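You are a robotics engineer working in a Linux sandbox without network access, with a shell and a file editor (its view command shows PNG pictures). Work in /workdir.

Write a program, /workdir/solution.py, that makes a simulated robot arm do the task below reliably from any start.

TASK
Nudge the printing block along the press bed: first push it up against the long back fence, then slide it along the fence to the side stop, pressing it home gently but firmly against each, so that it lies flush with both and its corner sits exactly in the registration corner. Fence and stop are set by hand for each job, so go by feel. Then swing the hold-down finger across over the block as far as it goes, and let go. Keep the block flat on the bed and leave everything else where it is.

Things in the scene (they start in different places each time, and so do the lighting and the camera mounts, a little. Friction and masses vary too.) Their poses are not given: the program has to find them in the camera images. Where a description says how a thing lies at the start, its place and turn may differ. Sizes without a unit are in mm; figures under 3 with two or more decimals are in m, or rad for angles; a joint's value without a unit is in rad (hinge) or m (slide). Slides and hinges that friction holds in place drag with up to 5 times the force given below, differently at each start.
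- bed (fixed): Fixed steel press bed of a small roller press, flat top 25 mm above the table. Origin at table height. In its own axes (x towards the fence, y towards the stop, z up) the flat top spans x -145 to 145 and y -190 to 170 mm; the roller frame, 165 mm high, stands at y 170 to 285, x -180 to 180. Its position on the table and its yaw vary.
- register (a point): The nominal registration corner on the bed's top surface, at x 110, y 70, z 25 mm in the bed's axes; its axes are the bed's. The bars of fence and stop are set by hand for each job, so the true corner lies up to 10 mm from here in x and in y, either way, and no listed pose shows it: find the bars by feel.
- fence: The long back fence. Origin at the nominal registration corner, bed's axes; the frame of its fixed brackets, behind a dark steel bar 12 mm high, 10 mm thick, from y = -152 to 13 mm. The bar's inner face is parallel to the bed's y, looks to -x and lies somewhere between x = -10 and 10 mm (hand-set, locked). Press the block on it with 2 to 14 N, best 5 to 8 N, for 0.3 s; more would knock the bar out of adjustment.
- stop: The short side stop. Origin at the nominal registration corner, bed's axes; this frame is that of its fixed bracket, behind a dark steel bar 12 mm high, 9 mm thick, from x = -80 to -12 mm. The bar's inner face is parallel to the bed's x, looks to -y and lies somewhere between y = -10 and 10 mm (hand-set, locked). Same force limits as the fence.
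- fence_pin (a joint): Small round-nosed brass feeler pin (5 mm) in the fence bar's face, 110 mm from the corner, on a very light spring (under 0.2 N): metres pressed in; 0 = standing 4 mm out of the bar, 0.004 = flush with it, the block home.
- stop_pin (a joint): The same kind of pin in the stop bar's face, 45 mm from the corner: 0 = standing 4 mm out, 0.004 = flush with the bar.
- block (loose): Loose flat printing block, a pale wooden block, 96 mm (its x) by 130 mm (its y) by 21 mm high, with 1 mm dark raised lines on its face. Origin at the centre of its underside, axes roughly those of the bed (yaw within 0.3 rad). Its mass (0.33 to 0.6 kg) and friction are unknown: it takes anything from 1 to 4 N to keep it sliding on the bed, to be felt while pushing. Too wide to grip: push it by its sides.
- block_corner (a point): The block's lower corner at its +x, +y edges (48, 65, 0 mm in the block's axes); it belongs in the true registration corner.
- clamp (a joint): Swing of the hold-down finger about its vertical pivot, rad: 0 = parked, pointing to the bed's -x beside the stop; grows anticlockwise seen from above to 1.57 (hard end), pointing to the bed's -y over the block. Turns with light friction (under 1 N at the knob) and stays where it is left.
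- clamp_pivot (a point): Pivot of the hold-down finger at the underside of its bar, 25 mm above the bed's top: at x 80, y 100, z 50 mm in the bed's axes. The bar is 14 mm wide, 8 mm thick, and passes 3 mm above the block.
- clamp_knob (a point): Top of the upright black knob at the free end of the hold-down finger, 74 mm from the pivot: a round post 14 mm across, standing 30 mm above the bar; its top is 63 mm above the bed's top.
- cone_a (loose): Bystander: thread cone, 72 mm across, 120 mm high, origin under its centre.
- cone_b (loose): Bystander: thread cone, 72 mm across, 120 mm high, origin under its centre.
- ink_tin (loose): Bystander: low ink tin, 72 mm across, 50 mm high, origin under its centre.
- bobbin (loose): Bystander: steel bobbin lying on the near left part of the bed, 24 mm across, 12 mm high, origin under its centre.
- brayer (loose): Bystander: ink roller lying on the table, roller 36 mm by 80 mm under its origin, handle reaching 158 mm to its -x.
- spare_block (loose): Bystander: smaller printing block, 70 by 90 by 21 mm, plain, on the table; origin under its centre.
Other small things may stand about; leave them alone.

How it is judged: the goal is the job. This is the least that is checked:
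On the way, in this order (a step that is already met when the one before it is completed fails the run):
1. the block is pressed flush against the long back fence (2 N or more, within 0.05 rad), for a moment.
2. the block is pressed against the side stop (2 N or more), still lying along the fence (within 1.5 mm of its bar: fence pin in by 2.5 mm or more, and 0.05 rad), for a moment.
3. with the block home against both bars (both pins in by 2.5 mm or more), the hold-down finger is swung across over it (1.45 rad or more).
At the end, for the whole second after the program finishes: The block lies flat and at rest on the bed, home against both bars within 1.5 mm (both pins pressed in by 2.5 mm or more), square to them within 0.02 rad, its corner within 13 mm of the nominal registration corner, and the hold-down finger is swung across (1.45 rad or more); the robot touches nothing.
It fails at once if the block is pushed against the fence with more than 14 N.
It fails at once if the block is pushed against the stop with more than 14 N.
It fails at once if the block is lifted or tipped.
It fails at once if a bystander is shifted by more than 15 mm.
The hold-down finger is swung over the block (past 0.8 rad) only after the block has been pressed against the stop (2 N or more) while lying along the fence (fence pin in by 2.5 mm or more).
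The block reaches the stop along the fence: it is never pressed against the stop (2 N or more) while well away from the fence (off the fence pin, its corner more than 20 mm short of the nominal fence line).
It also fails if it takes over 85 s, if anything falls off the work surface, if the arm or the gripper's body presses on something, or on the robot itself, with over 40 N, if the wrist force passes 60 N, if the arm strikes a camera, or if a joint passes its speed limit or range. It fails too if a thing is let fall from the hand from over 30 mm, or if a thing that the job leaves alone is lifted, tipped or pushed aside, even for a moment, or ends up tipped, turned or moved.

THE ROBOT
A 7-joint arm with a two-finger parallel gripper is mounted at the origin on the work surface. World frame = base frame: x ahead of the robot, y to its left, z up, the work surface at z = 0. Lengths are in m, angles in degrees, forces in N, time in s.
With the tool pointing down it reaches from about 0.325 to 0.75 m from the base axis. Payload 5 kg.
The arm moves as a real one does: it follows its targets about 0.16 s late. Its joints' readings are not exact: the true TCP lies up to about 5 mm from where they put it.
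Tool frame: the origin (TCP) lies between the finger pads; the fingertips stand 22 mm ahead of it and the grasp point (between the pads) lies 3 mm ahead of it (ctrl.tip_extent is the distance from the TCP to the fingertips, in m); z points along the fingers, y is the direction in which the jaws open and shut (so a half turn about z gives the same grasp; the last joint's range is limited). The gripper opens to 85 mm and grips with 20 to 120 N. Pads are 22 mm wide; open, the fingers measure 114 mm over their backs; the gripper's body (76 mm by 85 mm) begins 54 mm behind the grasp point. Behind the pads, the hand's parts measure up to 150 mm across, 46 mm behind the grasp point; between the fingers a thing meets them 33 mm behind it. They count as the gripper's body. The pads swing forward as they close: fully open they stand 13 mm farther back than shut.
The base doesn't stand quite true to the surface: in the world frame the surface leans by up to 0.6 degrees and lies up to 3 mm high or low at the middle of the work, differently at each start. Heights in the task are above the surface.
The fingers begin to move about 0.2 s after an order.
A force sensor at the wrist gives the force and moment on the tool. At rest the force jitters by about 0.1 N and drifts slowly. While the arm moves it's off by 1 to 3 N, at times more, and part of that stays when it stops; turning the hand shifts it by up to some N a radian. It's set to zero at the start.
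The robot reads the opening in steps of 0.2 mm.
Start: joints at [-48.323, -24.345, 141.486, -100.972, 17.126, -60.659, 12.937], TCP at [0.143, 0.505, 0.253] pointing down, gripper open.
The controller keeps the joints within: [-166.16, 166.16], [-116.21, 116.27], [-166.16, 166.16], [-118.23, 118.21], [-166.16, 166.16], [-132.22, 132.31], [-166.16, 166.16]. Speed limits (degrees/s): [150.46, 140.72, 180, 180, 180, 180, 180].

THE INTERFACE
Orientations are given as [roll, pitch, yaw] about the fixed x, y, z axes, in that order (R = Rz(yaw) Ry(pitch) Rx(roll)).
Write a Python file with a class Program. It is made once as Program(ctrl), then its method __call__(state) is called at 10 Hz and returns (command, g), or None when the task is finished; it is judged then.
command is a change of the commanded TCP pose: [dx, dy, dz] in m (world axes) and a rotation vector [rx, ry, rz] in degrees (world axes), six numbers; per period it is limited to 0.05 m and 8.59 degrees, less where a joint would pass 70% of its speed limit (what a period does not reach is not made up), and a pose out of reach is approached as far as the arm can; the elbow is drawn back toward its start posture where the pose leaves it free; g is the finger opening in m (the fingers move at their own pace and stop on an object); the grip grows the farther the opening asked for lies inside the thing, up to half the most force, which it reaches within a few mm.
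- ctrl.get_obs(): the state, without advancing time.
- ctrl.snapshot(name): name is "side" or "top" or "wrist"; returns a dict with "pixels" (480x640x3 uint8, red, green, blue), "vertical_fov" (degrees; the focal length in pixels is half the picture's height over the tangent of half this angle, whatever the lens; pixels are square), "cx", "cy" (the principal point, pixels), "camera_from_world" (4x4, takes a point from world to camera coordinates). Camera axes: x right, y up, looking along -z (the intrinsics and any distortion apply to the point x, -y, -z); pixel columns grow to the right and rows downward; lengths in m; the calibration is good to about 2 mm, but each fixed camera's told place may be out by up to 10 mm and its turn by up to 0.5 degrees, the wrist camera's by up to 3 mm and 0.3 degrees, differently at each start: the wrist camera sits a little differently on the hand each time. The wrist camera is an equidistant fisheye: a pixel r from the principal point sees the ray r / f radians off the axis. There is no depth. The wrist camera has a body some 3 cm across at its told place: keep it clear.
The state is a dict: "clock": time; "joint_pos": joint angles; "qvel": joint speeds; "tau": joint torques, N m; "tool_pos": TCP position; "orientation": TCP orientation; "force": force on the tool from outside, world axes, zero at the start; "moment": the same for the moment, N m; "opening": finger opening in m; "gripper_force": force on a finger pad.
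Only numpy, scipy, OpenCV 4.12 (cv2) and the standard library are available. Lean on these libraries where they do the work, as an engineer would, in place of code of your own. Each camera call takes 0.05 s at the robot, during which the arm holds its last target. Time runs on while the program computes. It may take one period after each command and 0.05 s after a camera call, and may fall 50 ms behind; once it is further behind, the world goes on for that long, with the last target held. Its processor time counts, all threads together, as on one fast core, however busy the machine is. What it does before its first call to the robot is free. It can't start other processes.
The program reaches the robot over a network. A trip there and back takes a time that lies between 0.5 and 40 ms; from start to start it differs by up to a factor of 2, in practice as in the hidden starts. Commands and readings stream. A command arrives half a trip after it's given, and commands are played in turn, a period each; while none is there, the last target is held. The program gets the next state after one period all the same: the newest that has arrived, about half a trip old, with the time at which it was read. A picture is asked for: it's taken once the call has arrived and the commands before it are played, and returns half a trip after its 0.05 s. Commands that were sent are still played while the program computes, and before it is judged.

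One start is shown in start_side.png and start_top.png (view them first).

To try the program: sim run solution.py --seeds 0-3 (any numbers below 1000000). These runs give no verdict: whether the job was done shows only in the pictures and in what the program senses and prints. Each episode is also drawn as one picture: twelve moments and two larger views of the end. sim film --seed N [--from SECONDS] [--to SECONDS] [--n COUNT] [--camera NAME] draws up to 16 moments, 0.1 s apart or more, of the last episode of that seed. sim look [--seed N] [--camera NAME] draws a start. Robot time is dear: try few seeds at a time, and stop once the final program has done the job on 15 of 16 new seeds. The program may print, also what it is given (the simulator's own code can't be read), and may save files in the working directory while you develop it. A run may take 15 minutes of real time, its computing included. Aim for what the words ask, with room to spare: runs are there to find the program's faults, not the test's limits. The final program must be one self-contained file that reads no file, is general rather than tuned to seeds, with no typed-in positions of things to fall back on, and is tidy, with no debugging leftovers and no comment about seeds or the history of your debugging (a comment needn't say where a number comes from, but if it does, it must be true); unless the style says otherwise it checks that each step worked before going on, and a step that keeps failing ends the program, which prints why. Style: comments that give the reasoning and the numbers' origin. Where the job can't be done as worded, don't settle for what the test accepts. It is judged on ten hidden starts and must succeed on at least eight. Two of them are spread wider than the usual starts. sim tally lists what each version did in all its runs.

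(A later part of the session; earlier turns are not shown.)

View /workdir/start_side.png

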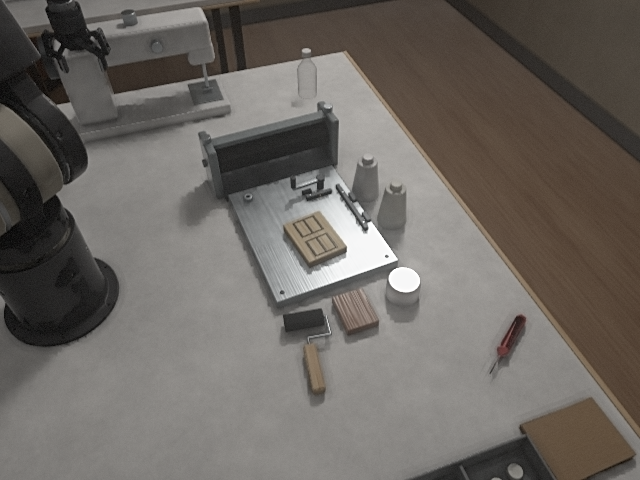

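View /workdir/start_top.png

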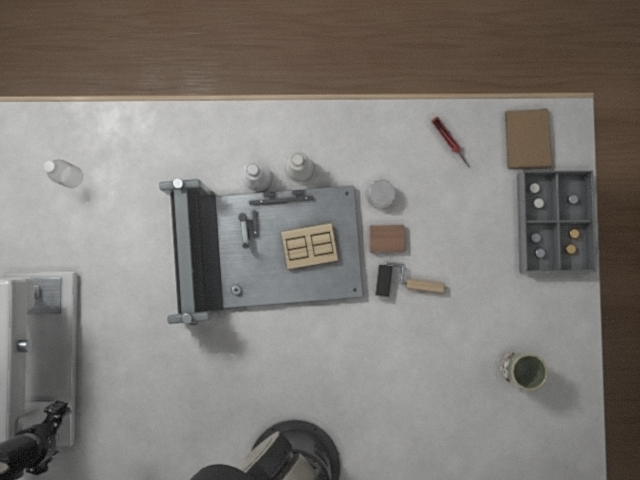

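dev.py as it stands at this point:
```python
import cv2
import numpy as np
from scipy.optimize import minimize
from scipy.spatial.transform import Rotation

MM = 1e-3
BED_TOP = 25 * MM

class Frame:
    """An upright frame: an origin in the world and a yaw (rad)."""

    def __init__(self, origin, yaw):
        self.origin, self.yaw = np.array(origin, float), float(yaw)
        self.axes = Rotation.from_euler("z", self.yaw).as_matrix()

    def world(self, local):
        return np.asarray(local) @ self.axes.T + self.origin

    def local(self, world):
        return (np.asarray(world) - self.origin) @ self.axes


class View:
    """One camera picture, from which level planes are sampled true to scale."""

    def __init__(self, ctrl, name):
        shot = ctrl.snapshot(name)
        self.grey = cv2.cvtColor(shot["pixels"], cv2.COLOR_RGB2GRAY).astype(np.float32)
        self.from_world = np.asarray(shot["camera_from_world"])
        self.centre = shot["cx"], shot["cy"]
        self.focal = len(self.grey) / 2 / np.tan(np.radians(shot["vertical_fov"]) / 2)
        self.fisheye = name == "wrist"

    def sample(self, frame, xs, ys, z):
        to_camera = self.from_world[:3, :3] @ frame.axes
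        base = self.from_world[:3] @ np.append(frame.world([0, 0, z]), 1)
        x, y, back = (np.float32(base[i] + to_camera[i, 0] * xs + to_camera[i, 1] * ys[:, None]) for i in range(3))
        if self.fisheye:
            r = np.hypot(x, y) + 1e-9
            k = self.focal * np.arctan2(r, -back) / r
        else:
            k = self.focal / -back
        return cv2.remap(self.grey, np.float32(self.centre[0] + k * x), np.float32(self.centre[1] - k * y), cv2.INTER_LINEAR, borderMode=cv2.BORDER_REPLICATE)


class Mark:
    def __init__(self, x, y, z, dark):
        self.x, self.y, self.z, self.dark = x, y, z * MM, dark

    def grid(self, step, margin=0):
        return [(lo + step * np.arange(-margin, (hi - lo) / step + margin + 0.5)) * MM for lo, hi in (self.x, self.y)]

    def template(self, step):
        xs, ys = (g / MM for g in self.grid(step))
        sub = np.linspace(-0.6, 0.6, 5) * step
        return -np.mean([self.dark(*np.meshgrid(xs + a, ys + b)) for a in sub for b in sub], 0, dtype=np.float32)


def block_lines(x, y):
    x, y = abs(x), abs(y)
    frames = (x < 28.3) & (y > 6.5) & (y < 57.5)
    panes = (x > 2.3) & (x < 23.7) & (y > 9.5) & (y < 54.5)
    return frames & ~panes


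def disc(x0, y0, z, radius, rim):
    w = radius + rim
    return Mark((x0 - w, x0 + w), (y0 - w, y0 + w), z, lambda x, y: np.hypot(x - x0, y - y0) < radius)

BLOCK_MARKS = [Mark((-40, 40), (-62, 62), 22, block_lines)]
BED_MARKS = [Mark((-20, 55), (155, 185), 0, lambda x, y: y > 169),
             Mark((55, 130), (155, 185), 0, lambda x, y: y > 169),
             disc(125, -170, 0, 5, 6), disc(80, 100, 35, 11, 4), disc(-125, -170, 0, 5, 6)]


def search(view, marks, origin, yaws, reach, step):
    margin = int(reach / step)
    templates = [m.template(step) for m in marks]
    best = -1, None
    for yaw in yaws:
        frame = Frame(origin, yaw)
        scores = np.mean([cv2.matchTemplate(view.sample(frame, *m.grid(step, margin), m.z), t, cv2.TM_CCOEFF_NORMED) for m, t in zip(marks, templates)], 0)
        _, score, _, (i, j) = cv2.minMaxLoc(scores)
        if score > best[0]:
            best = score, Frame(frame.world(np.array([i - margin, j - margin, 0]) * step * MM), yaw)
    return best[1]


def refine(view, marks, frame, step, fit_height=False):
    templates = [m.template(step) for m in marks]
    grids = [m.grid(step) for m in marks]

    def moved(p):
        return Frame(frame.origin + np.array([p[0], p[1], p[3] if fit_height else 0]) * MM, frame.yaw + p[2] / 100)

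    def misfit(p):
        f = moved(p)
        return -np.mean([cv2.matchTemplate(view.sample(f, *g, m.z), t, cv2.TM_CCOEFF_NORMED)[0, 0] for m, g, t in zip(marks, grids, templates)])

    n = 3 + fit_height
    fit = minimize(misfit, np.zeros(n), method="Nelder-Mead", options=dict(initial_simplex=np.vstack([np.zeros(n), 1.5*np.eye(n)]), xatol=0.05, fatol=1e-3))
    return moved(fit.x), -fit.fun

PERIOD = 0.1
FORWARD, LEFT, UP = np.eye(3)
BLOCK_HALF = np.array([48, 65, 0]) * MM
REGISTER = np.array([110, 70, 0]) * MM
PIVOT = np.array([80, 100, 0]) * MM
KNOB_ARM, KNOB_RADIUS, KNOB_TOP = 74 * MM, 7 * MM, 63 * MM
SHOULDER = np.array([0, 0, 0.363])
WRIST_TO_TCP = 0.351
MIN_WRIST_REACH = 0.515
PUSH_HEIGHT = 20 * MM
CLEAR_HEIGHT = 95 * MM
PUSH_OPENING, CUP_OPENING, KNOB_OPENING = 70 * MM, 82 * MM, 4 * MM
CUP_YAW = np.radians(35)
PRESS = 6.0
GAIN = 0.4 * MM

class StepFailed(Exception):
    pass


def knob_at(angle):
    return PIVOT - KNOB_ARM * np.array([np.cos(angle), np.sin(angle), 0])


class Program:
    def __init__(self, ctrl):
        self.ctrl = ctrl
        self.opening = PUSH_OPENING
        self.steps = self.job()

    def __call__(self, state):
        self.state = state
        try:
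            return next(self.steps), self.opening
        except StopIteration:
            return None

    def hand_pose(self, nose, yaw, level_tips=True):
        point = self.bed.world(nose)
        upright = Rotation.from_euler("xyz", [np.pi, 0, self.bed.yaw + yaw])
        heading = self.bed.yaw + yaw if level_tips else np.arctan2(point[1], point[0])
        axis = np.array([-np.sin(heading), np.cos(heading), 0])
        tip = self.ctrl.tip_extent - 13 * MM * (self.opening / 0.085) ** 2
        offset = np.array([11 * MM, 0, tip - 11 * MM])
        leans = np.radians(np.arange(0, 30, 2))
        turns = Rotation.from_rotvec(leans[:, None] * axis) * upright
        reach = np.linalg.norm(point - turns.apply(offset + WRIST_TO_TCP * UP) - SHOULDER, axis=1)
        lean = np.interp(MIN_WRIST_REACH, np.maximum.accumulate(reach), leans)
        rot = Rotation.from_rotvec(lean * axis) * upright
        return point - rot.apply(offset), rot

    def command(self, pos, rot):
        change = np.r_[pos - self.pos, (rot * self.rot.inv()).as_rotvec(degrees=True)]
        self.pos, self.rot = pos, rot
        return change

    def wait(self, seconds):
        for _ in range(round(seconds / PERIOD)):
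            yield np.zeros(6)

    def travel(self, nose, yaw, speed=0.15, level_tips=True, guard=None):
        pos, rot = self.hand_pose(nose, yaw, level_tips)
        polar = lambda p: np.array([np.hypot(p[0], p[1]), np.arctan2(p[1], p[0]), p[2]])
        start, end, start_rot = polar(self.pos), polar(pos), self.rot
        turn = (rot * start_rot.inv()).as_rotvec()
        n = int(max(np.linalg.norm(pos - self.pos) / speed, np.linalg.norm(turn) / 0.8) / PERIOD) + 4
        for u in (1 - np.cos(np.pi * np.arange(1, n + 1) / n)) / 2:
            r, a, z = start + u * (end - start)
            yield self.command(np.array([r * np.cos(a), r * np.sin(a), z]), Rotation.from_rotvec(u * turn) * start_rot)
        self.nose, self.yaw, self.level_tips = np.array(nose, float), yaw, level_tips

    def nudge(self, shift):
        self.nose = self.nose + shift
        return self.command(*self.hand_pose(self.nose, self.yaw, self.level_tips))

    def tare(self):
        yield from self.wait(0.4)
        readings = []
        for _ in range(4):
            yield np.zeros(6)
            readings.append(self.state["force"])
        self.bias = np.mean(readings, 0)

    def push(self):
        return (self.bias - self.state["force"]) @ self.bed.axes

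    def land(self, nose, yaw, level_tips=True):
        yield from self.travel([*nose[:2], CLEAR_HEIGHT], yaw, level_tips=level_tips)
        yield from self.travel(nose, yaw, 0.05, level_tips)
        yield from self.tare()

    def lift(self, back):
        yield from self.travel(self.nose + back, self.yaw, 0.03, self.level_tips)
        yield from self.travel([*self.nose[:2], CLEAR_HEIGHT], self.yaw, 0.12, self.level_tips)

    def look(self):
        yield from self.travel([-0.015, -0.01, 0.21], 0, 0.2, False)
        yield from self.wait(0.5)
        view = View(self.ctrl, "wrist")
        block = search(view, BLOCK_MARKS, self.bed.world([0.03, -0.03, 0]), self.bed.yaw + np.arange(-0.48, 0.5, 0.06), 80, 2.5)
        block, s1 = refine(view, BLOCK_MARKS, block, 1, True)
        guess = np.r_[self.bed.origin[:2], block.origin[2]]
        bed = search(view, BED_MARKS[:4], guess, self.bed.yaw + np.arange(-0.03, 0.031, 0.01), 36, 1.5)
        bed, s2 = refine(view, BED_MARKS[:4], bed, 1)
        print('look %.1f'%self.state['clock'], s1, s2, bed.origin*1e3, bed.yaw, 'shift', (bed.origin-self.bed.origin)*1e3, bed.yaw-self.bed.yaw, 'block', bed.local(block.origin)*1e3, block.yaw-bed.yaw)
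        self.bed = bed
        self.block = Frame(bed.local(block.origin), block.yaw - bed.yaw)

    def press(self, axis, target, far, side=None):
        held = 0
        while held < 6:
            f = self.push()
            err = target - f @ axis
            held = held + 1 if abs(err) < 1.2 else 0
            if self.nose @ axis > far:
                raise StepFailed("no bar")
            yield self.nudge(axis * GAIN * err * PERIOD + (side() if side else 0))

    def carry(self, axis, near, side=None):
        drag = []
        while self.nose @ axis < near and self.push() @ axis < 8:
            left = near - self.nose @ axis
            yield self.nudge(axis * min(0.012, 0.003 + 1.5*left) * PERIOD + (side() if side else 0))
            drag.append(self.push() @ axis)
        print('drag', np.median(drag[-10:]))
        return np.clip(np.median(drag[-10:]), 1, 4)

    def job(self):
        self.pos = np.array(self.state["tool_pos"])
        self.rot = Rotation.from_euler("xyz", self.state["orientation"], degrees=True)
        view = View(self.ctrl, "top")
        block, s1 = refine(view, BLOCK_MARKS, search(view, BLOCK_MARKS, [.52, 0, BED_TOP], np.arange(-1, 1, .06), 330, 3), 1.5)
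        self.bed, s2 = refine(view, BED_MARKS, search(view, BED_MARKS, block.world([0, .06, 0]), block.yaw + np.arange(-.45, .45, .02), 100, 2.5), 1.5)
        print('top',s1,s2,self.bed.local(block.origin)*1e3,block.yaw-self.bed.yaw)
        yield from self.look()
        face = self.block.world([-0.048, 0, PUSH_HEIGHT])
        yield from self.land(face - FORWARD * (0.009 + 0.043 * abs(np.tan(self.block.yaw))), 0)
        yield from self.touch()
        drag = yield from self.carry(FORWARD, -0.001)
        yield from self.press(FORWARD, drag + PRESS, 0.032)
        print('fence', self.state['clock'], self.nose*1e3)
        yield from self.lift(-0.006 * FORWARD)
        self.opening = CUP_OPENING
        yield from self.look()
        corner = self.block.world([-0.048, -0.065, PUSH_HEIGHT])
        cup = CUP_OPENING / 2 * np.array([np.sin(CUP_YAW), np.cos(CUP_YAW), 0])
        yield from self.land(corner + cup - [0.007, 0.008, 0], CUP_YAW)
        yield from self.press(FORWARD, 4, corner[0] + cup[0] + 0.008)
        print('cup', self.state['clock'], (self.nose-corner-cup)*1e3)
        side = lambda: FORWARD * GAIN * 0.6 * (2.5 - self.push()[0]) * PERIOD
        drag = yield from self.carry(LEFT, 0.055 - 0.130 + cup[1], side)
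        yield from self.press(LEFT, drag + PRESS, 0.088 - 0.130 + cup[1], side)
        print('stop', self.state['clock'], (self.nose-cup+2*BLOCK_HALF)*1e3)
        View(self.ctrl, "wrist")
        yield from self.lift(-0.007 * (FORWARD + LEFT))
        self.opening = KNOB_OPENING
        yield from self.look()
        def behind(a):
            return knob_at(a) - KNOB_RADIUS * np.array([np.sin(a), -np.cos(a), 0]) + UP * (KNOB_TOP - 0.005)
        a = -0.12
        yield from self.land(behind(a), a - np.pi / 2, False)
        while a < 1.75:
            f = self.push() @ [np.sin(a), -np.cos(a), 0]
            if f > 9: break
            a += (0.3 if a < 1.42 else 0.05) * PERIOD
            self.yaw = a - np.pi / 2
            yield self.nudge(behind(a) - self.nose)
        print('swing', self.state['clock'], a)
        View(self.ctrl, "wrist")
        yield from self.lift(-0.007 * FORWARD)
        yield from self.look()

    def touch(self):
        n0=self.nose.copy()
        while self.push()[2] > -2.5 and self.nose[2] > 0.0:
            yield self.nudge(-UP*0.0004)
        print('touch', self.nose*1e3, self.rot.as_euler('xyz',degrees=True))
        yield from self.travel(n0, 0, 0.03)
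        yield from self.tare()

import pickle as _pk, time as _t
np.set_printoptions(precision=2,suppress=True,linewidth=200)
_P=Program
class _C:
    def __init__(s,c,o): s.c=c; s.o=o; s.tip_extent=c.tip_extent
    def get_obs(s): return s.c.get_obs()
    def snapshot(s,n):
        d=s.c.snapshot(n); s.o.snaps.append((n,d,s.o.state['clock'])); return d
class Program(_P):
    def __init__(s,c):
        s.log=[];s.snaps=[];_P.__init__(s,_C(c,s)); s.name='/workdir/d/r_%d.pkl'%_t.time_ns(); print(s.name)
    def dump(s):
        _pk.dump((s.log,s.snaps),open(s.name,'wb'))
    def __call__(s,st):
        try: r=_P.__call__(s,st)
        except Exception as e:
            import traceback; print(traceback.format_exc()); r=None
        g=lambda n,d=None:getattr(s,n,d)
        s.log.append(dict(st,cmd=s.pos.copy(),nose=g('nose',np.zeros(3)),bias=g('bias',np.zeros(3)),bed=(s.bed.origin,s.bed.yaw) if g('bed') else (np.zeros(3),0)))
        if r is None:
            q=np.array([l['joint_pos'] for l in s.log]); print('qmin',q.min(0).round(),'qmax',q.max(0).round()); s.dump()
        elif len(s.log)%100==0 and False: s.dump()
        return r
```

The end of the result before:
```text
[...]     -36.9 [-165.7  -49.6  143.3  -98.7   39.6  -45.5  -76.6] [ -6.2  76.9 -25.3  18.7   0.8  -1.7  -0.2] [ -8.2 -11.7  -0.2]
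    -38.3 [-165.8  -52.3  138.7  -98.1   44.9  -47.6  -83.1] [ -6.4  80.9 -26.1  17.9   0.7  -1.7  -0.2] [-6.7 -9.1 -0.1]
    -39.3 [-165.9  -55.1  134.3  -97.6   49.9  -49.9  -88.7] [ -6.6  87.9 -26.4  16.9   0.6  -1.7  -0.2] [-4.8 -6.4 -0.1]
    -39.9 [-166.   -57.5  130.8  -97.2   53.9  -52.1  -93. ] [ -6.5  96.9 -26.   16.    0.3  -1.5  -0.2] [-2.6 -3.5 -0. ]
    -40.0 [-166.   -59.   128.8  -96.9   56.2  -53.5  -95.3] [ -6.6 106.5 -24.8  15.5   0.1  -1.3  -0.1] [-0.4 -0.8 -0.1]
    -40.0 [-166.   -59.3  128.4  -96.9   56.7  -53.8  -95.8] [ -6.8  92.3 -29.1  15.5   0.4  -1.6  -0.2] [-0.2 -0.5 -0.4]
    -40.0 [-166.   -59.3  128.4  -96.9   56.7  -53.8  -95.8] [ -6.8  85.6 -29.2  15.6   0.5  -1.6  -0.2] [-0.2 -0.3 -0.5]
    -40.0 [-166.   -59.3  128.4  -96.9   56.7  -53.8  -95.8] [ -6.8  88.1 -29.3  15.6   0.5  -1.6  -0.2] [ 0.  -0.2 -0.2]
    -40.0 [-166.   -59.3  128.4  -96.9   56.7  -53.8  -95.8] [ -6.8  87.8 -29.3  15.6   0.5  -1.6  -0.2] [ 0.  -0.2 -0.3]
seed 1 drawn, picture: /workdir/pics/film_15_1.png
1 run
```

```bash
cd /workdir; cat > solution.py <<'E'
"""Register a printing block against the fence and stop of a press bed, then clamp it.

1. The top camera finds bed and block; the wrist camera measures them closely.
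2. Two spread fingertips square the block and push it until the fence is felt.
3. The open hand cups the block's free corner, one finger on each free side. One
   finger holds it to the fence while the other slides it until the stop is felt.
4. The nearly shut fingers push the knob round its arc until the hard end is felt.

After each step the hand withdraws and the wrist camera checks the result.
Lengths are in m and angles in rad unless marked otherwise. Positions are in the
bed's axes, with z counted from the bed's top, unless they are called world.
"""
import cv2
import numpy as np
from scipy.optimize import minimize
from scipy.spatial.transform import Rotation

MM = 1e-3
PERIOD = 0.1
TO_FENCE, TO_STOP, UP = np.eye(3)

# ---- The scene, from the task's description.
BED_TOP = 25 * MM
BLOCK_HALF = np.array([48, 65, 0]) * MM
REGISTER = np.array([110, 70, 0]) * MM
BAR_RANGE = 10 * MM
PIVOT = np.array([80, 100, 0]) * MM
KNOB_ARM, KNOB_RADIUS, KNOB_TOP = 74 * MM, 7 * MM, 63 * MM
CLAMP_END = 1.57

# ---- The arm. Shoulder height and wrist length were fitted to its joint readings.
SHOULDER = np.array([0, 0, 0.363])
WRIST_TO_TCP = 0.351
# The elbow jams (at -118 degrees) with the wrist about 0.48 m from the shoulder.
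MIN_WRIST_REACH = 0.515
PAD_HALF_WIDTH = 11 * MM

# ---- Placing the hand. Its "nose" is the point midway between the pads' front
# edges, NOSE_TO_TIP above the fingertips: that is where things are pushed.
NOSE_TO_TIP = 11 * MM
PUSH_HEIGHT = 20 * MM            # tips 9 mm off the bed, 12 mm down the block's side
KNOB_HEIGHT = KNOB_TOP - 5 * MM  # tips half way down the 30 mm knob
HOP = 35 * MM                    # from either height, lifts the tips clear
LOOKOUT = np.array([-15, -10, 210]) * MM  # the wrist camera sees the whole bed
AIM_ERROR = 5 * MM               # wrist camera: 3 mm of mounting, 2 mm of calibration
LANDING_GAP = AIM_ERROR + 2 * MM
PUSH_OPENING = 70 * MM           # wide, yet well inside the side of a skewed block
CUP_OPENING = 82 * MM
CUP_YAW = np.radians(35)         # fingers 67 and 47 mm from the corner: mid-side
KNOB_OPENING = 4 * MM            # widens the pushing face; the knob cannot get between

# ---- Forces. The hand on a bar was measured at about 14 N/mm and answers about
# 0.25 s late, so a bar is met at a creep and the speed falls as the force grows.
CREEP = 2.4 * MM                 # per s
YIELD = 0.42 * MM                # per s, for each N of force error
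PRESS = 5.5                      # N on top of the sliding drag; 5 to 8 N is best
MAX_DRAG = 5.0                   # N; block 4, clamp 5. Caps any push at 10.5 N
GUIDE = 2.5                      # N towards the fence while sliding along it
HOLD_PERIODS = 6                 # twice the 0.3 s asked for
COLLISION = 25.0                 # N; above all that the job needs

SQUARE = 0.015                   # rad; the job allows 0.02
MIN_MATCH = 0.55                 # correlation; true matches give 0.8 or more
ATTEMPTS = 2


class StepFailed(Exception):
    """A step did not do what it should; the message says how."""


class Frame:
    """An upright frame, given by its origin and yaw in an outer frame."""

    def __init__(self, origin, yaw):
        self.origin, self.yaw = np.array(origin, float), float(yaw)
        self.axes = Rotation.from_euler("z", self.yaw).as_matrix()

    def outer(self, point):
        return self.axes @ point + self.origin

    def inner(self, point):
        return (point - self.origin) @ self.axes


# ---------------------------------------------------------------- seeing

class Mark:
    """A level patch of a thing with a known dark pattern, dark(x, y). All in mm."""

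    def __init__(self, x_span, y_span, z, dark):
        self.spans, self.z, self.dark = (x_span, y_span), z, dark

    def grid(self, step, margin=0):
        return [lo + step * np.arange(-margin, (hi - lo) / step + margin + 0.5)
                for lo, hi in self.spans]

    def template(self, step):
        xs, ys = self.grid(step)
        blur = np.linspace(-0.6, 0.6, 5) * step
        return -np.mean([self.dark(*np.meshgrid(xs + a, ys + b)) for a in blur for b in blur],
                        axis=0, dtype=np.float32)


def disc(x0, y0, z, radius, rim):
    w = radius + rim
    return Mark((x0 - w, x0 + w), (y0 - w, y0 + w), z,
                lambda x, y: np.hypot(x - x0, y - y0) < radius)


def block_lines(x, y):
    x, y = abs(x), abs(y)
    frames = (x < 28.3) & (y > 6.5) & (y < 57.5)
    panes = (x > 2.3) & (x < 23.7) & (y > 9.5) & (y < 54.5)
    return frames & ~panes


# The patterns were measured in wrist pictures. The bed's are fixed parts only: the
# dark edge under the roller (in two halves), the pivot's cap and two corner screws.
BLOCK_MARKS = [Mark((-40, 40), (-62, 62), 22, block_lines)]
BED_MARKS = [Mark((-100, 10), (157, 181), 0, lambda x, y: y > 169),
             Mark((20, 130), (157, 181), 0, lambda x, y: y > 169),
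             disc(80, 100, 35, 11, 4), disc(125, -170, 0, 5, 6), disc(-125, -170, 0, 5, 6)]
KNOB_MARKS = [disc(0, 0, 63, 7, 4)]


class View:
    """One picture. Marks are found in it by correlation, which ignores the lighting."""

    def __init__(self, ctrl, camera):
        shot = ctrl.snapshot(camera)
        self.grey = cv2.cvtColor(shot["pixels"], cv2.COLOR_RGB2GRAY).astype(np.float32)
        self.from_world = np.asarray(shot["camera_from_world"])
        self.cx, self.cy = shot["cx"], shot["cy"]
        self.focal = len(self.grey) / 2 / np.tan(np.radians(shot["vertical_fov"]) / 2)
        self.fisheye = camera == "wrist"

    def sample(self, frame, xs, ys, z):
        """The picture redrawn, true to scale, on a level grid (mm) in a world frame."""
        axes = self.from_world[:3, :3] @ frame.axes * MM
        base = self.from_world[:3] @ np.append(frame.outer(z * MM * UP), 1)
        x, y, back = (np.float32(base[i] + axes[i, 0] * xs + axes[i, 1] * ys[:, None])
                      for i in range(3))
        if self.fisheye:
            r = np.hypot(x, y) + 1e-9
            scale = self.focal * np.arctan2(r, -back) / r
        else:
            scale = self.focal / -back
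        return cv2.remap(self.grey, np.float32(self.cx + scale * x), np.float32(self.cy - scale * y),
                         cv2.INTER_LINEAR, borderMode=cv2.BORDER_REPLICATE)

    def matcher(self, marks, step, margin=0):
        """A function of a frame: the marks' mean correlation for each shift in the margin."""
        parts = [(m.grid(step, margin), m.z, m.template(step)) for m in marks]
        return lambda frame: np.mean(
            [cv2.matchTemplate(self.sample(frame, *grid, z), template, cv2.TM_CCOEFF_NORMED)
             for grid, z, template in parts], axis=0)

    def find(self, name, marks, centre, reach, yaws, step, fit_height=False):
        """A thing's world frame: searched within reach (mm) of centre, then refined."""
        margin = int(reach / step)
        match = self.matcher(marks, step, margin)
        candidates = []
        for yaw in yaws:
            frame = Frame(centre, yaw)
            _, score, _, (i, j) = cv2.minMaxLoc(match(frame))
            shift = np.array([i - margin, j - margin, 0]) * step * MM
            candidates.append((score, yaw, frame.outer(shift)))
        _, yaw, origin = max(candidates, key=lambda c: c[0])

        def moved(p):  # mm, mm, hundredths of a rad, mm
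            return Frame(origin + np.array([p[0], p[1], p[3] if fit_height else 0]) * MM,
                         yaw + p[2] / 100)

        match = self.matcher(marks, step / 2)
        simplex = 1.5 * np.eye(4 + fit_height, 3 + fit_height, -1)
        fit = minimize(lambda p: -match(moved(p))[0, 0], simplex[0], method="Nelder-Mead",
                       options={"initial_simplex": simplex, "xatol": 0.05, "fatol": 1e-3})
        if -fit.fun < MIN_MATCH:
            raise StepFailed(f"cannot see the {name} (match {-fit.fun:.2f})")
        return moved(fit.x)


# ---------------------------------------------------------------- the program

def heading(yaw):
    return np.array([np.cos(yaw), np.sin(yaw), 0])


def knob_at(angle):
    return PIVOT - KNOB_ARM * heading(angle)


def give_way(force_error):
    """One period's move to work off a force error. The first 1 N may be sensor drift."""
    return YIELD * PERIOD * (force_error - np.clip(force_error, -1, 1))


class Program:
    """Every motion is a generator that yields one command per period."""

    def __init__(self, ctrl):
        self.ctrl = ctrl
        self.state = None
        self.opening = PUSH_OPENING
        self.pos = self.rot = None                   # commanded TCP pose, world
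        self.nose = self.yaw = self.level_tips = None  # the same, as hand_pose takes it
        self.bed = None                              # world frame of the bed's top
        self.block = self.view = None                # from the latest look
        self.fence_x = self.stop_y = None            # the bars' faces, once found
        self.bias = np.zeros(3)                      # force reading with nothing touched
        self.drag = 2.5                              # N; mid-range until it is felt
        self.commands = self.job()

    def __call__(self, state):
        self.state = state
        try:
            return next(self.commands), self.opening
        except StopIteration:
            print("Done: the block is home against both bars and the finger is across.")
        except StepFailed as why:
            print(f"Gave up: {why}.")
        return None

    # ---- the job

    def job(self):
        self.pos = np.array(self.state["tool_pos"])
        self.rot = Rotation.from_euler("xyz", self.state["orientation"], degrees=True)
        self.survey()
        yield from self.look()
        yield from self.attempt("pushing to the fence", self.push_to_fence, self.check_fence)
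        yield from self.attempt("sliding to the stop", self.slide_to_stop, self.check_home)
        yield from self.attempt("swinging the finger", self.swing_finger, self.check_finger)
        self.check_home()

    def attempt(self, name, action, check):
        """Do a step, let go, look and check; a step that fails is tried again."""
        for _ in range(ATTEMPTS):
            try:
                yield from action()
                trouble = None
            except StepFailed as why:
                trouble = why
            yield from self.withdraw()
            yield from self.look()
            if trouble is None:
                try:
                    return check()
                except StepFailed as why:
                    trouble = why
            print(f"{name}: {trouble}")
        raise StepFailed(f"{name} failed {ATTEMPTS} times")

    def push_to_fence(self):
        self.opening = PUSH_OPENING
        side = self.block.outer(-BLOCK_HALF[0] * TO_FENCE) + PUSH_HEIGHT * UP
        # A skewed side reaches back towards one finger (whose pad is 8 mm thick).
        skew = (PUSH_OPENING / 2 + 8 * MM) * abs(np.tan(self.block.yaw))
        yield from self.land(side - (skew + LANDING_GAP) * TO_FENCE, 0)

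        # Steering in behind the block's centre squares it sooner. The fence ends at
        # y = -82 mm, so the centre is also steered 20 mm clear of that. A slope of
        # 0.4 is gentle enough for the pads not to slip.
        near, far = self.bar_range(TO_FENCE)
        run = max(near, side[0] - AIM_ERROR) - self.nose[0]
        across = np.clip(max(self.block.origin[1], -62 * MM) - side[1], -0.4 * run, 0.4 * run)
        yield from self.carry(TO_FENCE, run, side[0], 16 * MM, slope=across / run)
        yield from self.press("fence", TO_FENCE, far, PRESS, self.drag)

    def slide_to_stop(self):
        self.opening = CUP_OPENING
        # With the nose at this offset from the free corner, both fingers touch.
        cup = CUP_OPENING / 2 * heading(np.pi / 2 - CUP_YAW) + PUSH_HEIGHT * UP
        cupped = self.block.outer(-BLOCK_HALF) + cup
        yield from self.land(cupped - LANDING_GAP * (TO_FENCE + TO_STOP), CUP_YAW)

        # Feel for the block with the guiding finger, then ease it off until the other
        # finger pushes: alone, it would drag the block along and twist it.
        fence_limit = cupped[0] + 2 * AIM_ERROR
        yield from self.press("fence", TO_FENCE, fence_limit, PRESS)
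        yield from self.shift(-1.1 * MM * TO_FENCE)
        near, far = self.bar_range(TO_STOP) + cup[1]
        run = max(near, cupped[1] - AIM_ERROR) - self.nose[1]
        yield from self.carry(TO_STOP, run, cupped[1], 12 * MM, sideways=GUIDE)
        yield from self.press("stop", TO_STOP, far, PRESS, self.drag, sideways=GUIDE)

        # The pads' grip can hold the block a little askew. So let go, press it flush
        # to the fence, and press it to the stop again while it is held there.
        stop_limit = self.nose[1] + 3 * MM
        yield from self.shift(-1.8 * MM * (TO_FENCE + TO_STOP))
        yield from self.tare()
        seat = 4.5 + min(self.drag, 4)  # moves the block if need be; 8.5 N at most
        yield from self.press("fence", TO_FENCE, fence_limit, seat)
        yield from self.press("stop", TO_STOP, stop_limit, seat, sideways=4)
        self.stop_y = self.nose[1] - cup[1] + 2 * BLOCK_HALF[1]

    def swing_finger(self):
        """The hand turns with the knob, its camera leading, away from the roller."""
        def behind_knob(angle):
            return knob_at(angle) - KNOB_RADIUS * heading(angle - np.pi / 2) + KNOB_HEIGHT * UP

        self.opening = KNOB_OPENING
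        # Starting behind the parked position, the sweep meets the knob wherever it is.
        start = -LANDING_GAP / KNOB_ARM
        yield from self.land(behind_knob(start), start - np.pi / 2, level_tips=False)
        drags = []
        for angle in start + (CLAMP_END - LANDING_GAP / KNOB_ARM - start) * self.ease(45):
            self.yaw = angle - np.pi / 2
            yield self.nudge(behind_knob(angle) - self.nose)
            drags.append(self.push() @ heading(self.yaw))
            if drags[-1] > 2.5 * MAX_DRAG:
                raise StepFailed(f"the finger is blocked at {angle:.2f} rad")
        # The last few mm of the arc are as good as straight.
        limit = behind_knob(CLAMP_END)[0] + 2 * AIM_ERROR
        yield from self.press("finger's hard end", TO_FENCE, limit, PRESS, np.median(drags[-8:]))

    @staticmethod
    def bar_range(axis):
        """Nearest and farthest place of the block's pushed side when it meets a bar."""
        nominal = (REGISTER - 2 * BLOCK_HALF) @ axis
        return nominal + np.array([-1, 1]) * (BAR_RANGE + AIM_ERROR)

    # ---- looking and checking

    def survey(self):
        """Find the block anywhere within reach ahead, then the bed around it."""
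        view = View(self.ctrl, "top")
        block = view.find("block", BLOCK_MARKS, [0.5, 0, BED_TOP], 400, np.arange(-1.2, 1.2, 0.06), 3)
        self.bed = view.find("bed", BED_MARKS, block.origin, 150,
                             block.yaw + np.arange(-0.5, 0.5, 0.02), 3)

    def look(self):
        """Measure bed and block with the wrist camera, which shares the arm's errors."""
        yield from self.travel(LOOKOUT, 0, 0.2, level_tips=False)
        yield from self.wait(0.5)
        self.view = View(self.ctrl, "wrist")
        # The apparent size of the block's pattern also gives the bed's height.
        block = self.view.find("block", BLOCK_MARKS, self.bed.origin, 140,
                               self.bed.yaw + np.arange(-0.48, 0.5, 0.06), 2.5, fit_height=True)
        # The top camera may be 25 mm out: 10 mm of place and 0.5 degrees at 1.6 m.
        self.bed = self.view.find("bed", BED_MARKS, [*self.bed.origin[:2], block.origin[2]], 45,
                                  self.bed.yaw + np.arange(-0.03, 0.035, 0.01), 2)
        self.block = Frame(self.bed.inner(block.origin), block.yaw - self.bed.yaw)

    def check_fence(self):
        self.fence_x = self.block.origin[0] + BLOCK_HALF[0]
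        if abs(self.fence_x - REGISTER[0]) > BAR_RANGE + 3 * MM:
            raise StepFailed("the block is not where the fence can be")
        if abs(self.block.yaw) > 2 * SQUARE:
            raise StepFailed(f"the block lies {self.block.yaw:.3f} rad askew to the fence")

    def check_home(self):
        corner = self.block.outer(BLOCK_HALF)
        if abs(self.block.yaw) > SQUARE:
            raise StepFailed(f"the block lies {self.block.yaw:.3f} rad askew in the corner")
        # The fence was seen from this same viewpoint; the stop was only felt.
        if self.block.origin[0] + BLOCK_HALF[0] < self.fence_x - 1.2 * MM:
            raise StepFailed("the block has left the fence")
        if corner[1] < max(self.stop_y - AIM_ERROR, REGISTER[1] - BAR_RANGE - 3 * MM):
            raise StepFailed("the block is short of the stop")

    def check_finger(self):
        knob = self.view.find("knob over the block", KNOB_MARKS, self.bed.outer(knob_at(CLAMP_END)),
                              12, [self.bed.yaw], 1.5)
        arm = PIVOT - self.bed.inner(knob.origin)
        angle = np.arctan2(arm[1], arm[0])
        if angle < CLAMP_END - 0.08:
            raise StepFailed(f"the finger stands at only {angle:.2f} rad")

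    # ---- pushing by feel

    def push(self):
        """The force of the hand on what it touches, in the bed's axes."""
        return (self.bias - self.state["force"]) @ self.bed.axes

    def tare(self):
        """Zero the force at rest: moving and turning leave an offset in the sensor."""
        yield from self.wait(0.4)
        readings = []
        for _ in range(3):
            yield from self.wait(PERIOD)
            readings.append(self.state["force"])
        self.bias = np.mean(readings, axis=0)

    def carry(self, axis, run, contact, speed, slope=0.0, sideways=None):
        """Push briskly over a stretch in which no bar can be, and feel the drag.

        The block is expected where the nose reaches `contact` along the axis.
        """
        across = TO_FENCE + TO_STOP - axis
        end = self.nose @ axis + run
        pace, drags = 0.0, []
        while (left := end - self.nose @ axis) > 0:
            pace = min(pace + speed / 5, speed, CREEP + 2 * left)  # ramps down to a creep
            step = (axis + slope * across) * pace * PERIOD
            if self.nose @ axis > contact + AIM_ERROR:
                drags.append(self.push() @ axis)
                if sideways is not None:
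                    step += across * give_way(sideways - self.push() @ across)
            if self.push() @ axis > 2 * MAX_DRAG:
                raise StepFailed("the block met something early")
            yield self.nudge(step)
        if len(drags) >= 6:
            self.drag = np.clip(np.median(drags[-6:]), 0.5, MAX_DRAG)

    def press(self, name, axis, limit, force, drag=0.0, sideways=0.0):
        """Creep along an axis until something resists with `force` beyond the drag."""
        across = TO_FENCE + TO_STOP - axis
        downward = -self.push()[2]
        held = 0
        while held < HOLD_PERIODS:
            if self.nose @ axis > limit:
                raise StepFailed(f"did not feel the {name}")
            push = self.push()
            excess = push @ axis - drag
            step = axis * min(CREEP, YIELD * (force - excess)) * PERIOD
            step += across * give_way(sideways - push @ across)
            if excess < 1.5:
                # Follow drift at 0.5 N/s; on a bar the force climbs far faster.
                drag = min(drag + np.clip(excess, -0.05, 0.05), MAX_DRAG)
                downward += np.clip(-push[2] - downward, -0.1, 0.1)
            else:
                # The loaded arm sags, and bearing down on the block would pin it to
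                # the bed and take the force off the bar.
                step += UP * give_way(-push[2] - downward)
            held = held + 1 if excess > force - 1 else 0
            yield self.nudge(step)

    # ---- moving

    def hand_pose(self, nose, yaw, level_tips):
        """The world TCP pose that puts the nose at a point, the hand facing along yaw.

        Near the base the hand leans outward just enough to spare the elbow: about
        the line through the fingertips if these must stay level, else radially.
        """
        point = self.bed.outer(nose)
        upright = Rotation.from_euler("xyz", [np.pi, 0, self.bed.yaw + yaw])
        towards = self.bed.yaw + yaw if level_tips else np.arctan2(point[1], point[0])
        hinge = heading(towards + np.pi / 2)
        # The pads swing back on an arc as they open, 13 mm at the full 85 mm.
        tip = self.ctrl.tip_extent - 13 * MM * (self.opening / (85 * MM)) ** 2
        tcp_to_nose = np.array([PAD_HALF_WIDTH, 0, tip - NOSE_TO_TIP])
        leans = np.radians(np.arange(0, 30, 2))
        wrists = point - (Rotation.from_rotvec(leans[:, None] * hinge) * upright).apply(
            tcp_to_nose + [0, 0, WRIST_TO_TCP])
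        reaches = np.maximum.accumulate(np.linalg.norm(wrists - SHOULDER, axis=1))
        rot = Rotation.from_rotvec(np.interp(MIN_WRIST_REACH, reaches, leans) * hinge) * upright
        return point - rot.apply(tcp_to_nose), rot

    def command(self, pos, rot):
        change = np.r_[pos - self.pos, (rot * self.rot.inv()).as_rotvec(degrees=True)]
        self.pos, self.rot = pos, rot
        return change

    def nudge(self, step):
        self.nose = self.nose + step
        return self.command(*self.hand_pose(self.nose, self.yaw, self.level_tips))

    @staticmethod
    def ease(periods):
        """The share of a move done after each period, starting and ending softly."""
        return (1 - np.cos(np.pi * np.arange(1, periods + 1) / periods)) / 2

    @staticmethod
    def wait(seconds):
        for _ in range(round(seconds / PERIOD)):
            yield np.zeros(6)

    def shift(self, offset):
        for share in np.diff(self.ease(4), prepend=0):
            yield self.nudge(share * offset)

    def travel(self, nose, yaw, speed, level_tips, guarded=False):
        """Move freely, on an arc round the base: a chord would fold the elbow too far."""
        def polar(p):
            return np.array([np.hypot(p[0], p[1]), np.arctan2(p[1], p[0]), p[2]])

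        pos, rot = self.hand_pose(nose, yaw, level_tips)
        start, end, start_rot = polar(self.pos), polar(pos), self.rot
        turn = (rot * start_rot.inv()).as_rotvec()
        # A mean 0.8 rad/s peaks at 7.2 degrees a period; a command may hold 8.59.
        seconds = max(np.linalg.norm(pos - self.pos) / speed, np.linalg.norm(turn) / 0.8)
        for share in self.ease(int(seconds / PERIOD) + 4):
            if guarded and np.linalg.norm(self.state["force"]) > COLLISION:
                raise StepFailed("the hand came down on something")
            radius, azimuth, z = start + share * (end - start)
            yield self.command(radius * heading(azimuth) + z * UP,
                               Rotation.from_rotvec(share * turn) * start_rot)
        self.nose, self.yaw, self.level_tips = nose, yaw, level_tips

    def land(self, nose, yaw, level_tips=True):
        yield from self.travel(nose + HOP * UP, yaw, 0.15, level_tips)
        yield from self.travel(nose, yaw, 0.04, level_tips, guarded=True)
        yield from self.tare()

    def withdraw(self):
        """Back off before rising, so that the pads cannot lift or drag anything."""
        clear = self.nose - 6 * MM * heading(self.yaw)
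        yield from self.travel(clear, self.yaw, 0.02, self.level_tips)
        yield from self.travel(clear + HOP * UP, self.yaw, 0.1, self.level_tips)
E
cat >> devtail.py <<'E'
    def look(s):
        yield from _P.look(s)
        print('look %.1f bed'%s.state['clock'],s.bed.origin*1e3,'%.4f'%s.bed.yaw,'block ctr',s.block.origin[:2]*1e3,'+half',(s.block.origin+BLOCK_HALF)[:2]*1e3,'yaw %.4f'%s.block.yaw)
    def press(s,name,axis,*a,**k):
        n=len(s.log)
        yield from _P.press(s,name,axis,*a,**k)
        F=np.array([(l['bias']-l['force'])@s.bed.axes for l in s.log[n:]])
        print('  press %.1f'%s.state['clock'],name,'nose',s.nose*1e3,'args',np.array(a[1:]),'peak %.1f'%(F@axis).max(),'hold',F[-5:].mean(0))
_f=View.find
def _find(s,name,marks,c,r,y,step,**k):
    o=_f(s,name,marks,c,r,y,step,**k); sc=s.matcher(marks,step/2)(o)[0,0]
    if sc<.8 or 'knob' in name: print('  match',name,'%.2f'%sc,(o.origin-c)@o.axes*1e3 if 'knob' in name else '')
    return o
View.find=_find
E
cat > go.sh <<'E'
cat solution.py devtail.py > dev.py; sim run dev.py --seeds $1
E
sh go.sh 2-5; python3 pl.py 4
```

View /workdir/m.png

```text
seed 2: stopped at 85.00 s: out of time (85.0 s, 0.62 s of it while the program computed)
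  peaks (forces smoothed over 0.04 s; joint_speed as a share of its limit): {'wrist_N': 10.24, 'joint_speed': 0.32}
  printed:
    /workdir/d/r_1799218588334821836.pkl
    look 4.2 bed [558.51  40.94  24.1 ] -0.2404 block ctr [  6.84 -43.89] +half [54.84 21.11] yaw -0.2657
      press 23.1 fence nose [ 23.01 -43.95  20.34] args [5.5  0.61] peak 6.6 hold [ 6.24  0.18 -3.09]
    look 26.2 bed [558.59  41.27  24.86] -0.2410 block ctr [ 68.54 -40.63] +half [116.54  24.37] yaw 0.0005
      press 34.8 fence nose [ 46.8  -79.06  20.05] args [5.5] peak 6.4 hold [ 6.21 -0.83 -1.4 ]
      press 48.0 stop nose [ 45.98 -22.43  20.05] args [5.5  2.66] peak 8.3 hold [ 2.27  7.98 -4.77]
      press 51.0 fence nose [ 47.03 -24.22  20.22] args [7.16] peak 7.2 hold [ 7.01 -0.98 -1.46]
      press 52.5 stop nose [ 46.34 -22.34  20.22] args [7.16] peak 7.4 hold [ 4.83  7.16 -0.37]
    look 55.6 bed [558.66  41.12  25.47] -0.2407 block ctr [68.31  7.58] +half [116.31  72.58] yaw 0.0011
      press 69.3 finger's hard end nose [75.29 26.01 58.24] args [5.5  1.41] peak 7.5 hold [ 7.02  0.03 -0.75]
    look 72.3 bed [558.56  41.3   25.83] -0.2408 block ctr [68.48  7.71] +half [116.48  72.71] yaw -0.0000
    swinging the finger: cannot see the knob over the block (match 0.34)
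seed 3: ran (85.58 s, 0.78 s of it while the program computed)
  peaks (forces smoothed over 0.04 s; joint_speed as a share of its limit): {'wrist_N': 9.44, 'joint_speed': 0.32}
  printed:
    /workdir/d/r_1799218588334816216.pkl
    look 5.0 bed [ 577.34 -118.59   23.34] 0.0565 block ctr [ -9.53 -56.29] +half [38.47  8.71] yaw -0.2041
      press 24.4 fence nose [ 22.08 -56.23  20.4 ] args [5.5  1.16] peak 7.0 hold [ 6.26 -1.14 -3.53]
    look 27.4 bed [ 577.59 -118.28   25.04] 0.0559 block ctr [ 69.8  -54.29] +half [117.8   10.71] yaw -0.0003
      press 34.9 fence nose [ 45.3  -92.67  20.09] args [5.5] peak 5.8 hold [ 5.59 -0.97 -0.91]
      press 45.1 stop nose [ 44.75 -31.85  20.09] args [5.5  1.96] peak 7.4 hold [ 1.4   7.23 -0.48]
      press 48.2 fence nose [ 45.73 -33.69  20.21] args [6.46] peak 6.8 hold [ 6.65  1.16 -1.53]
      press 49.7 stop nose [ 45.33 -31.69  19.75] args [6.46] peak 6.5 hold [4.29 6.26 1.26]
    look 52.7 bed [ 577.44 -118.57   25.45] 0.0571 block ctr [69.91 -0.83] +half [117.91  64.17] yaw -0.0004
      press 65.4 finger's hard end nose [72.96 25.87 58.25] args [5.5  2.83] peak 8.4 hold [ 8.26  0.53 -1.33]
    look 68.4 bed [ 577.33 -118.23   25.52] 0.0565 block ctr [70.14 -0.85] +half [118.14  64.15] yaw -0.0013
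    swinging the finger: cannot see the knob over the block (match 0.54)
      press 81.1 finger's hard end nose [72.51 27.   58.16] args [ 5.5  -0.76] peak 5.8 hold [ 5.77 -0.39 -0.71]
    look 84.1 bed [ 577.34 -118.29   25.57] 0.0569 block ctr [70.12 -0.8 ] +half [118.12  64.2 ] yaw -0.0026
    swinging the finger: cannot see the knob over the block (match 0.54)
    Gave up: swinging the finger failed 2 times.
    qmin [-164.  -58.  132. -107.   17.  -63.  -49.] qmax [-48. -24. 163. -77.  45. -33.  92.]
seed 4: ran (65.78 s, 0.72 s of it while the program computed)
  peaks (forces smoothed over 0.04 s; joint_speed as a share of its limit): {'wrist_N': 9.34, 'joint_speed': 0.32}
  printed:
    /workdir/d/r_1799218588335568089.pkl
    look 4.6 bed [566.09 -63.77  26.07] -0.2419 block ctr [  7.32 -58.24] +half [55.32  6.76] yaw -0.1952
      press 19.7 fence nose [ 14.96 -58.28  20.4 ] args [5.5  0.87] peak 6.4 hold [ 5.92 -0.49  0.14]
    look 22.8 bed [565.94 -63.65  25.33] -0.2422 block ctr [ 63.47 -56.5 ] +half [111.47   8.5 ] yaw 0.0043
      press 30.1 fence nose [ 38.6  -95.11  20.08] args [5.5] peak 6.5 hold [ 6.37 -0.86 -1.19]
      press 40.8 stop nose [ 38.21 -30.96  20.08] args [5.5  1.57] peak 7.1 hold [1.7  6.91 1.38]
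      press 43.8 fence nose [ 39.26 -32.76  20.23] args [6.07] peak 6.4 hold [ 6.13  0.38 -1.7 ]
      press 45.4 stop nose [ 38.7  -30.76  20.23] args [6.07] peak 6.0 hold [ 4.    5.86 -0.64]
    look 48.5 bed [566.11 -64.15  25.34] -0.2403 block ctr [63.31  0.94] +half [111.31  65.94] yaw -0.0012
      press 61.4 finger's hard end nose [73.36 25.86 58.22] args [5.5  3.53] peak 8.5 hold [ 8.47  1.01 -0.21]
    look 64.4 bed [565.91 -63.46  26.02] -0.2424 block ctr [63.48  0.85] +half [111.48  65.85] yaw -0.0007
      match knob over the block 0.67 [0.95 0.46 0.  ]
    Done: the block is home against both bars and the finger is across.
    qmin [-158.  -55.  132. -110.   16.  -61.  -31.] qmax [-48. -24. 163. -82.  45. -33. 114.]
seed 5: ran (62.69 s, 0.63 s of it while the program computed)
  peaks (forces smoothed over 0.04 s; joint_speed as a share of its limit): {'wrist_N': 10.16, 'joint_speed': 0.32}
  printed:
    /workdir/d/r_1799218588334812089.pkl
    look 3.7 bed [481.32 111.27  23.67] -0.1251 block ctr [-10.72 -58.92] +half [37.28  6.08] yaw -0.2706
      press 18.2 fence nose [ 10.1  -58.96  20.1 ] args [5.5  1.23] peak 7.3 hold [ 7.29  0.47 -3.18]
    look 21.2 bed [481.14 111.59  24.16] -0.1250 block ctr [ 60.33 -57.58] +half [108.33   7.42] yaw 0.0006
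      press 28.0 fence nose [ 34.03 -95.93  20.06] args [5.5] peak 8.6 hold [ 7.41 -1.22 -1.41]
      press 38.4 stop nose [ 33.21 -31.82  20.06] args [5.5 2.1] peak 8.1 hold [ 2.42  7.83 -3.32]
      press 41.5 fence nose [ 34.21 -33.83  20.19] args [6.6] peak 6.9 hold [ 6.74  1.31 -1.29]
      press 43.3 stop nose [ 33.64 -31.93  19.92] args [6.6] peak 8.6 hold [3.45 8.44 1.61]
      match bed 0.78 
    look 46.4 bed [481.41 111.09  25.16] -0.1240 block ctr [59.37 -1.58] +half [107.37  63.42] yaw -0.0123
      press 58.3 finger's hard end nose [70.83 26.46 58.18] args [5.5  1.64] peak 7.8 hold [7.44 0.65 0.31]
    look 61.2 bed [480.81 112.18  25.29] -0.1262 block ctr [59.52 -1.74] +half [107.52  63.26] yaw -0.0136
      match knob over the block 0.64 [-0.9  -1.46  0.  ]
    Done: the block is home against both bars and the finger is across.
    qmin [-132.  -56.  120. -115.    9.  -61.  -20.] qmax [-48. -12. 163. -97.  54. -33. 121.]
seed 2 drawn, picture: /workdir/pics/film_19_2.png
seed 3 drawn, picture: /workdir/pics/film_19_3.png
seed 4 drawn, picture: /workdir/pics/film_19_4.png
seed 5 drawn, picture: /workdir/pics/film_19_5.png
4 run
```

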